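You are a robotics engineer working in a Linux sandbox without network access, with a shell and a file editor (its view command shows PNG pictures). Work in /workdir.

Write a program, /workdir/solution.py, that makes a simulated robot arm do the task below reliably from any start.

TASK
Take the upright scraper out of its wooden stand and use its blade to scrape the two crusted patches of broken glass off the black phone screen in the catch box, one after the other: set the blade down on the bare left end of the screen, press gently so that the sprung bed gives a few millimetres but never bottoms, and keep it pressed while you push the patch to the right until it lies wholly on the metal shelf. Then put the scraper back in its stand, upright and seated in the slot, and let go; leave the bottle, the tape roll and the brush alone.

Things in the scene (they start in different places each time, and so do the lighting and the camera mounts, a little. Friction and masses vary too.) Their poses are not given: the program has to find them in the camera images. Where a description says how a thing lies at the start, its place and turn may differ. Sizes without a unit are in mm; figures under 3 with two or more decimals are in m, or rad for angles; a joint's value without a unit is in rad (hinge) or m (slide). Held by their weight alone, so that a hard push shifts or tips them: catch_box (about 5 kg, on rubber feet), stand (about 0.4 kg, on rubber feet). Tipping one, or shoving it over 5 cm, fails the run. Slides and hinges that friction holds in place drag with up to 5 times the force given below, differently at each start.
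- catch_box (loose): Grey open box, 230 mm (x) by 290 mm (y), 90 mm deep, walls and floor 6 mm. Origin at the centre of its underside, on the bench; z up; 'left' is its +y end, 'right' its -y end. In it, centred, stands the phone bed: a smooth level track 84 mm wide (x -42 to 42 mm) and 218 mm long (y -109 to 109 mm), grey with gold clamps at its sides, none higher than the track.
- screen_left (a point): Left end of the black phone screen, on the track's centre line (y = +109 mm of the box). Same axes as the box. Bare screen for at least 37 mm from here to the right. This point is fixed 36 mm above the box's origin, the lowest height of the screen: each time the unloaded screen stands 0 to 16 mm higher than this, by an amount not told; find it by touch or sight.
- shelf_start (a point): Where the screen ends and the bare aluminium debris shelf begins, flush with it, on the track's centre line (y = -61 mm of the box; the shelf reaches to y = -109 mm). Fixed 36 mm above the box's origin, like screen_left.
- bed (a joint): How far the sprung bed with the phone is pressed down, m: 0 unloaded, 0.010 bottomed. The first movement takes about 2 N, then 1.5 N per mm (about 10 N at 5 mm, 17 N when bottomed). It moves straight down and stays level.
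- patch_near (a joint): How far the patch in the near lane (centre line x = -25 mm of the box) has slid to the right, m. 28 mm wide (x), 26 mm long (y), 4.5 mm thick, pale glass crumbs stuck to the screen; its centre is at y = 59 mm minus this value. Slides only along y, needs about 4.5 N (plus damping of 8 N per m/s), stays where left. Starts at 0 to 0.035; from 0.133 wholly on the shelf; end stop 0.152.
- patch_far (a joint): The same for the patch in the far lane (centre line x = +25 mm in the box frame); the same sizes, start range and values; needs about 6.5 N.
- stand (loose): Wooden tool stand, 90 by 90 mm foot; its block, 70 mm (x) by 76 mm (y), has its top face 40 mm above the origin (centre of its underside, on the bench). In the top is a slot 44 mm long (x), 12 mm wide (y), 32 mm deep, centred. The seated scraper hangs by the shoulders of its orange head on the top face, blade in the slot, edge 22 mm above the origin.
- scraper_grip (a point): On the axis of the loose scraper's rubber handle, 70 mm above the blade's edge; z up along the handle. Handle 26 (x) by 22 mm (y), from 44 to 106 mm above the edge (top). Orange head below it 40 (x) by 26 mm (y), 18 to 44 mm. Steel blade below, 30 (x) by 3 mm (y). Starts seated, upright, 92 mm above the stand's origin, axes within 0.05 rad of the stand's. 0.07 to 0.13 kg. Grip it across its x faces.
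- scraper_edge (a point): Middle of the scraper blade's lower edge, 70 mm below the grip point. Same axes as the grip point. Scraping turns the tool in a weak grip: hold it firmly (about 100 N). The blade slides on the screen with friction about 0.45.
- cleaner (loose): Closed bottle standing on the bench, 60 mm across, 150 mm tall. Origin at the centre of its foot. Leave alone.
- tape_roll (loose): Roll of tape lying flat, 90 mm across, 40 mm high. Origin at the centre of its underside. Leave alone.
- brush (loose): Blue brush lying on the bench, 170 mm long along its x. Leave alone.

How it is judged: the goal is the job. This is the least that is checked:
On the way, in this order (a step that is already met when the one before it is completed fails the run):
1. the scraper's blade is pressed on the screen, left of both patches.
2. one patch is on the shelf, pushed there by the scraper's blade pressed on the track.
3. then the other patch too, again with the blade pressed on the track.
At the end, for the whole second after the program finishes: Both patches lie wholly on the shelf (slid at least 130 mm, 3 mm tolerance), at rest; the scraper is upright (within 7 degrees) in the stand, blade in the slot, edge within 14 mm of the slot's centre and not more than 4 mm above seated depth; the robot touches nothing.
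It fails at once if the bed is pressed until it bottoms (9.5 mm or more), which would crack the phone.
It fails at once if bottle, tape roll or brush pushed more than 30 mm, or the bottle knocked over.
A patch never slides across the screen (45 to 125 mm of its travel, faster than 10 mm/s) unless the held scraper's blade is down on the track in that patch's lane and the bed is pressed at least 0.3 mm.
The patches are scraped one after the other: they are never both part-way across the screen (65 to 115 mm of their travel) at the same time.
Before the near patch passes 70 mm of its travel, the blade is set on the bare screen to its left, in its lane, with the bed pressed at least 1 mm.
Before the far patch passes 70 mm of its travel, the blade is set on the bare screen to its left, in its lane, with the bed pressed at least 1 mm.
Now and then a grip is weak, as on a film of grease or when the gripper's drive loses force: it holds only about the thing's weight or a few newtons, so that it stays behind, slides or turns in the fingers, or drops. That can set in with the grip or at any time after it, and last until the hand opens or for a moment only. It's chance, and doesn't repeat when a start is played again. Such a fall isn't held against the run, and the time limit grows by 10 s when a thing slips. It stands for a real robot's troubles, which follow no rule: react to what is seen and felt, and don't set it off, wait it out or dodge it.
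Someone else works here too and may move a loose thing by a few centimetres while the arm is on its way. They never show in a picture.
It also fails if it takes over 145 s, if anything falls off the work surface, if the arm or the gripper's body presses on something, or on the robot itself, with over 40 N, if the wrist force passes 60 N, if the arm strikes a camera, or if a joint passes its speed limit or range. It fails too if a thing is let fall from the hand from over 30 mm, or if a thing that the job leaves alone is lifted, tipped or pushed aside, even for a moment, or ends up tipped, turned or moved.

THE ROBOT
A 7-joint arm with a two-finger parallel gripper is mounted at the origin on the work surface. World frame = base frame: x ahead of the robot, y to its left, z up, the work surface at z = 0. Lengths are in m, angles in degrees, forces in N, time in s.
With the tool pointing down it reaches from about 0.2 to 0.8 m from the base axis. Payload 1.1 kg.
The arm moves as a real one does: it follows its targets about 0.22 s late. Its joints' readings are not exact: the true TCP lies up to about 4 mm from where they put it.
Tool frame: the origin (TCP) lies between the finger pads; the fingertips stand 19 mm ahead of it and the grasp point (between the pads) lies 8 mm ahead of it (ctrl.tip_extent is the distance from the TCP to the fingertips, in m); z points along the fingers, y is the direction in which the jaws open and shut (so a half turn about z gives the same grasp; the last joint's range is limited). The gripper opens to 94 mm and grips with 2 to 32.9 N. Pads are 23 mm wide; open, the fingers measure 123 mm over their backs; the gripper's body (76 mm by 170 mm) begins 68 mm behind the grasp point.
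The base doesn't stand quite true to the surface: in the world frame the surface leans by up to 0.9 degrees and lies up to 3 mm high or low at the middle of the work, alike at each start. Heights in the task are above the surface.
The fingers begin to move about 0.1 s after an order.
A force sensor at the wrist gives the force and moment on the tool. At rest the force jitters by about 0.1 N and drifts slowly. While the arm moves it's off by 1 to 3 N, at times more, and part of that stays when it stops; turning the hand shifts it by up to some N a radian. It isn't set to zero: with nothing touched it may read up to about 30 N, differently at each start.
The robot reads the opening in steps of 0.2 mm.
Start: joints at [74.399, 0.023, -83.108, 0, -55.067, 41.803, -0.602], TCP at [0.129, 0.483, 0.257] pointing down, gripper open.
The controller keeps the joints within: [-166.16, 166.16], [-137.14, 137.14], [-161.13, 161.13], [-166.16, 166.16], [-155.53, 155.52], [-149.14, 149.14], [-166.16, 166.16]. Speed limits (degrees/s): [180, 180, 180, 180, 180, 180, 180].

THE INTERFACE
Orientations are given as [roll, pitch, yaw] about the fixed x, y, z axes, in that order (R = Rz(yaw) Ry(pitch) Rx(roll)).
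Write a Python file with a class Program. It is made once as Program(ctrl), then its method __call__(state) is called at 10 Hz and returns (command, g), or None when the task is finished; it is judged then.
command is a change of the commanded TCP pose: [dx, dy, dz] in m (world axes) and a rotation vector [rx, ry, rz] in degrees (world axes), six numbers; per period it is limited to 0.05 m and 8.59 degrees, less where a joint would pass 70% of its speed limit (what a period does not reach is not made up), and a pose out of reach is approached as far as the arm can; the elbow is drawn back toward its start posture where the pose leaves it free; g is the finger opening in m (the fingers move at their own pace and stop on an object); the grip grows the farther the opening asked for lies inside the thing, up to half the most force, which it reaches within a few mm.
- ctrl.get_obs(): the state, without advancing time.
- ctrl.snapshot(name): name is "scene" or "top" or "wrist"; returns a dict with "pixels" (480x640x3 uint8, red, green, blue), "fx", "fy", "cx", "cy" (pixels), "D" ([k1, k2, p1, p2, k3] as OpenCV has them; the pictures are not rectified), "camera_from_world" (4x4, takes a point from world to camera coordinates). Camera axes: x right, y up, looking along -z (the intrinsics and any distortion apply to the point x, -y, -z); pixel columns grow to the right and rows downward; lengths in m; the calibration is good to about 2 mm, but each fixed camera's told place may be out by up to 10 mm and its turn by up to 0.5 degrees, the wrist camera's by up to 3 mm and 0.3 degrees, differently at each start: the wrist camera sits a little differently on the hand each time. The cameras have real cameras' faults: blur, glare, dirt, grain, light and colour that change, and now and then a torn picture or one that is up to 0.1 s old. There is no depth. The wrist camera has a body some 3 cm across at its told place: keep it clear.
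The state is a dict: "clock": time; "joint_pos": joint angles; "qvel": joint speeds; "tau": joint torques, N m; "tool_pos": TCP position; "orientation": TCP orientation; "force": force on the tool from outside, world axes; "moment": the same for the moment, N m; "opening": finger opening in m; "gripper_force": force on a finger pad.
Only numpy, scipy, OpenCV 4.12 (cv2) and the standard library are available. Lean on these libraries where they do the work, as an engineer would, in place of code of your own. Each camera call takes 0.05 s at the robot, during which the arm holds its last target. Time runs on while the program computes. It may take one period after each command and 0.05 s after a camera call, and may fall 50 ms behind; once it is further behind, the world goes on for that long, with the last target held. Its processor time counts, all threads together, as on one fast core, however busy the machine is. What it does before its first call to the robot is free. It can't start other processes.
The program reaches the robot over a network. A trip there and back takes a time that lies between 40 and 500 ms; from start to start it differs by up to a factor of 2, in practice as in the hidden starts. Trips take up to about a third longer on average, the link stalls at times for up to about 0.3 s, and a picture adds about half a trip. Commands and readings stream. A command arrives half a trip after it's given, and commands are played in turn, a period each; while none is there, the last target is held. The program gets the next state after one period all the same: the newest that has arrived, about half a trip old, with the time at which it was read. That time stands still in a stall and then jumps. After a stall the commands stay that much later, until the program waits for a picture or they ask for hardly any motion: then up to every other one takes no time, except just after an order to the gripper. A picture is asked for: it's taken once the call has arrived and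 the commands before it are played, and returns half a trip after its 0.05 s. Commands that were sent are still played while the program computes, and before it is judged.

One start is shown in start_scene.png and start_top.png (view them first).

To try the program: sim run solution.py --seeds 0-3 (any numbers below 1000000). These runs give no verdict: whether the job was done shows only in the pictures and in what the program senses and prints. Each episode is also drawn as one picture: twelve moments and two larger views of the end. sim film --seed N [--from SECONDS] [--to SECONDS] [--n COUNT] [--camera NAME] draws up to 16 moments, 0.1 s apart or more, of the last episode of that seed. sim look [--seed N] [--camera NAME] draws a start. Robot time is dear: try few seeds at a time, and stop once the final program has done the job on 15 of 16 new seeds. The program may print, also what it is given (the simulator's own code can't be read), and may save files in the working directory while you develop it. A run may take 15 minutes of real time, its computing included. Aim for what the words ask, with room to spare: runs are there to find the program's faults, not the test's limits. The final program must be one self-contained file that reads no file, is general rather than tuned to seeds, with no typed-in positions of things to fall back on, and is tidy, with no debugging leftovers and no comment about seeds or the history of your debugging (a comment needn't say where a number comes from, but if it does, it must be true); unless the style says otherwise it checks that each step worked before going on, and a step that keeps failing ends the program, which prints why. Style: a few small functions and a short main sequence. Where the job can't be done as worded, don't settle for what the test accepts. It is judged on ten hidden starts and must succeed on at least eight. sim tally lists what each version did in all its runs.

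```bash
cd /workdir; ls -la; sim --help; nproc
```

View /workdir/start_scene.png

View /workdir/start_top.png

```text
total 832
drwxr-xr-x  3 agent agent   4096 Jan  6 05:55 .
drwxr-xr-x 23 root  root    4096 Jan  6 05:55 ..
drwxr-xr-x  2 agent agent   4096 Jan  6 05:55 pics
-rw-r--r--  1 agent agent 401841 Jan  1  1970 start_scene.png
-rw-r--r--  1 agent agent 432601 Jan  1  1970 start_top.png
usage: sim [-h] {run,look,film,tally} ...

positional arguments:
  {run,look,film,tally}

options:
  -h, --help            show this help message and exit
4
```

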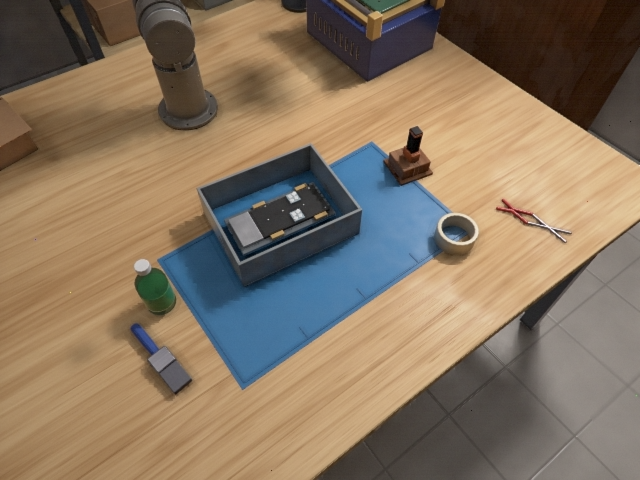

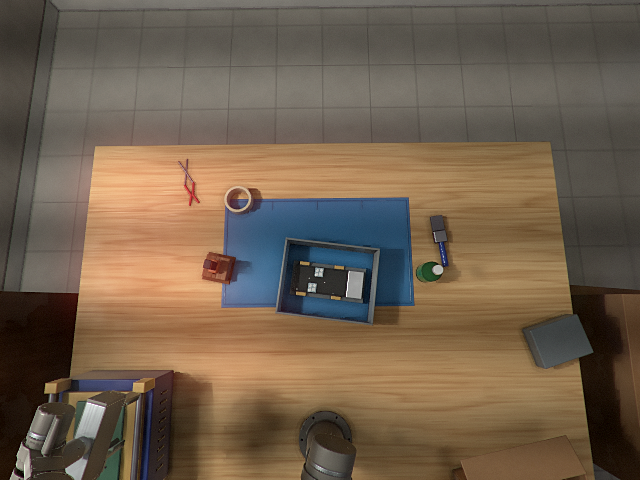

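```bash
cd /workdir; for c in run look film tally; do sim $c --help; done; ls pics; sim look --seed 1; sim look --seed 1 --camera wrist; python3 -c "import cv2,scipy,numpy,sys;print(sys.version,scipy.__version__,numpy.__version__)"; python3 -c "import matplotlib"
```

```text
usage: sim run [-h] [--seeds SEEDS] [--film] program

positional arguments:
  program

options:
  -h, --help     show this help message and exit
  --seeds SEEDS
  --film
usage: sim look [-h] [--seed SEED] [--camera CAMERA]

options:
  -h, --help       show this help message and exit
  --seed SEED
  --camera CAMERA
usage: sim film [-h] [--seed SEED] [--from START] [--to STOP] [--n N]
                [--camera CAMERA]

options:
  -h, --help       show this help message and exit
  --seed SEED
  --from START
  --to STOP
  --n N
  --camera CAMERA
usage: sim tally [-h] [program]

positional arguments:
  program

options:
  -h, --help  show this help message and exit
picture: /workdir/pics/look_1.png
picture: /workdir/pics/look_2.png
3.13.15 (main, Aug  5 2026, 12:25:43) [GCC 15.3.0] 1.16.1 2.3.5
Traceback (most recent call last):
  File "<string>", line 1, in <module>
    import matplotlib
ModuleNotFoundError: No module named 'matplotlib'
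```

View /workdir/pics/look_1.png

View /workdir/pics/look_2.png

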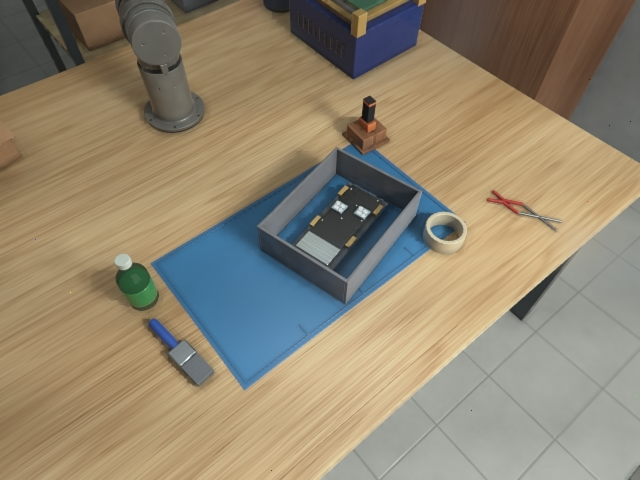

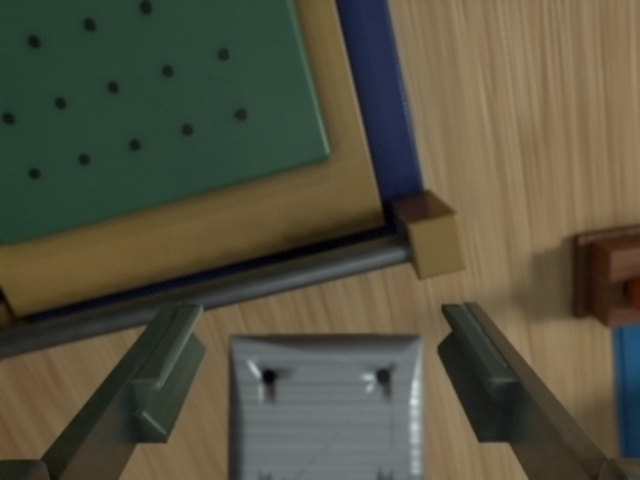

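```bash
cd /workdir; mkdir -p d; for s in 2 3 4 5 6 7 8 9 10 11 12 13; do f=$(sim look --seed $s --camera top | awk '{print $2}'); cp $f d/look_top_$s.png; done
python3 -c "
import cv2,numpy as np
im=[cv2.imread(f'd/look_top_{s}.png')[120:420,100:540] for s in range(2,14)]
cv2.imwrite('d/m.png',np.vstack([np.hstack(im[i*4:i*4+4]) for i in range(3)]))"
```

View /workdir/d/m.png

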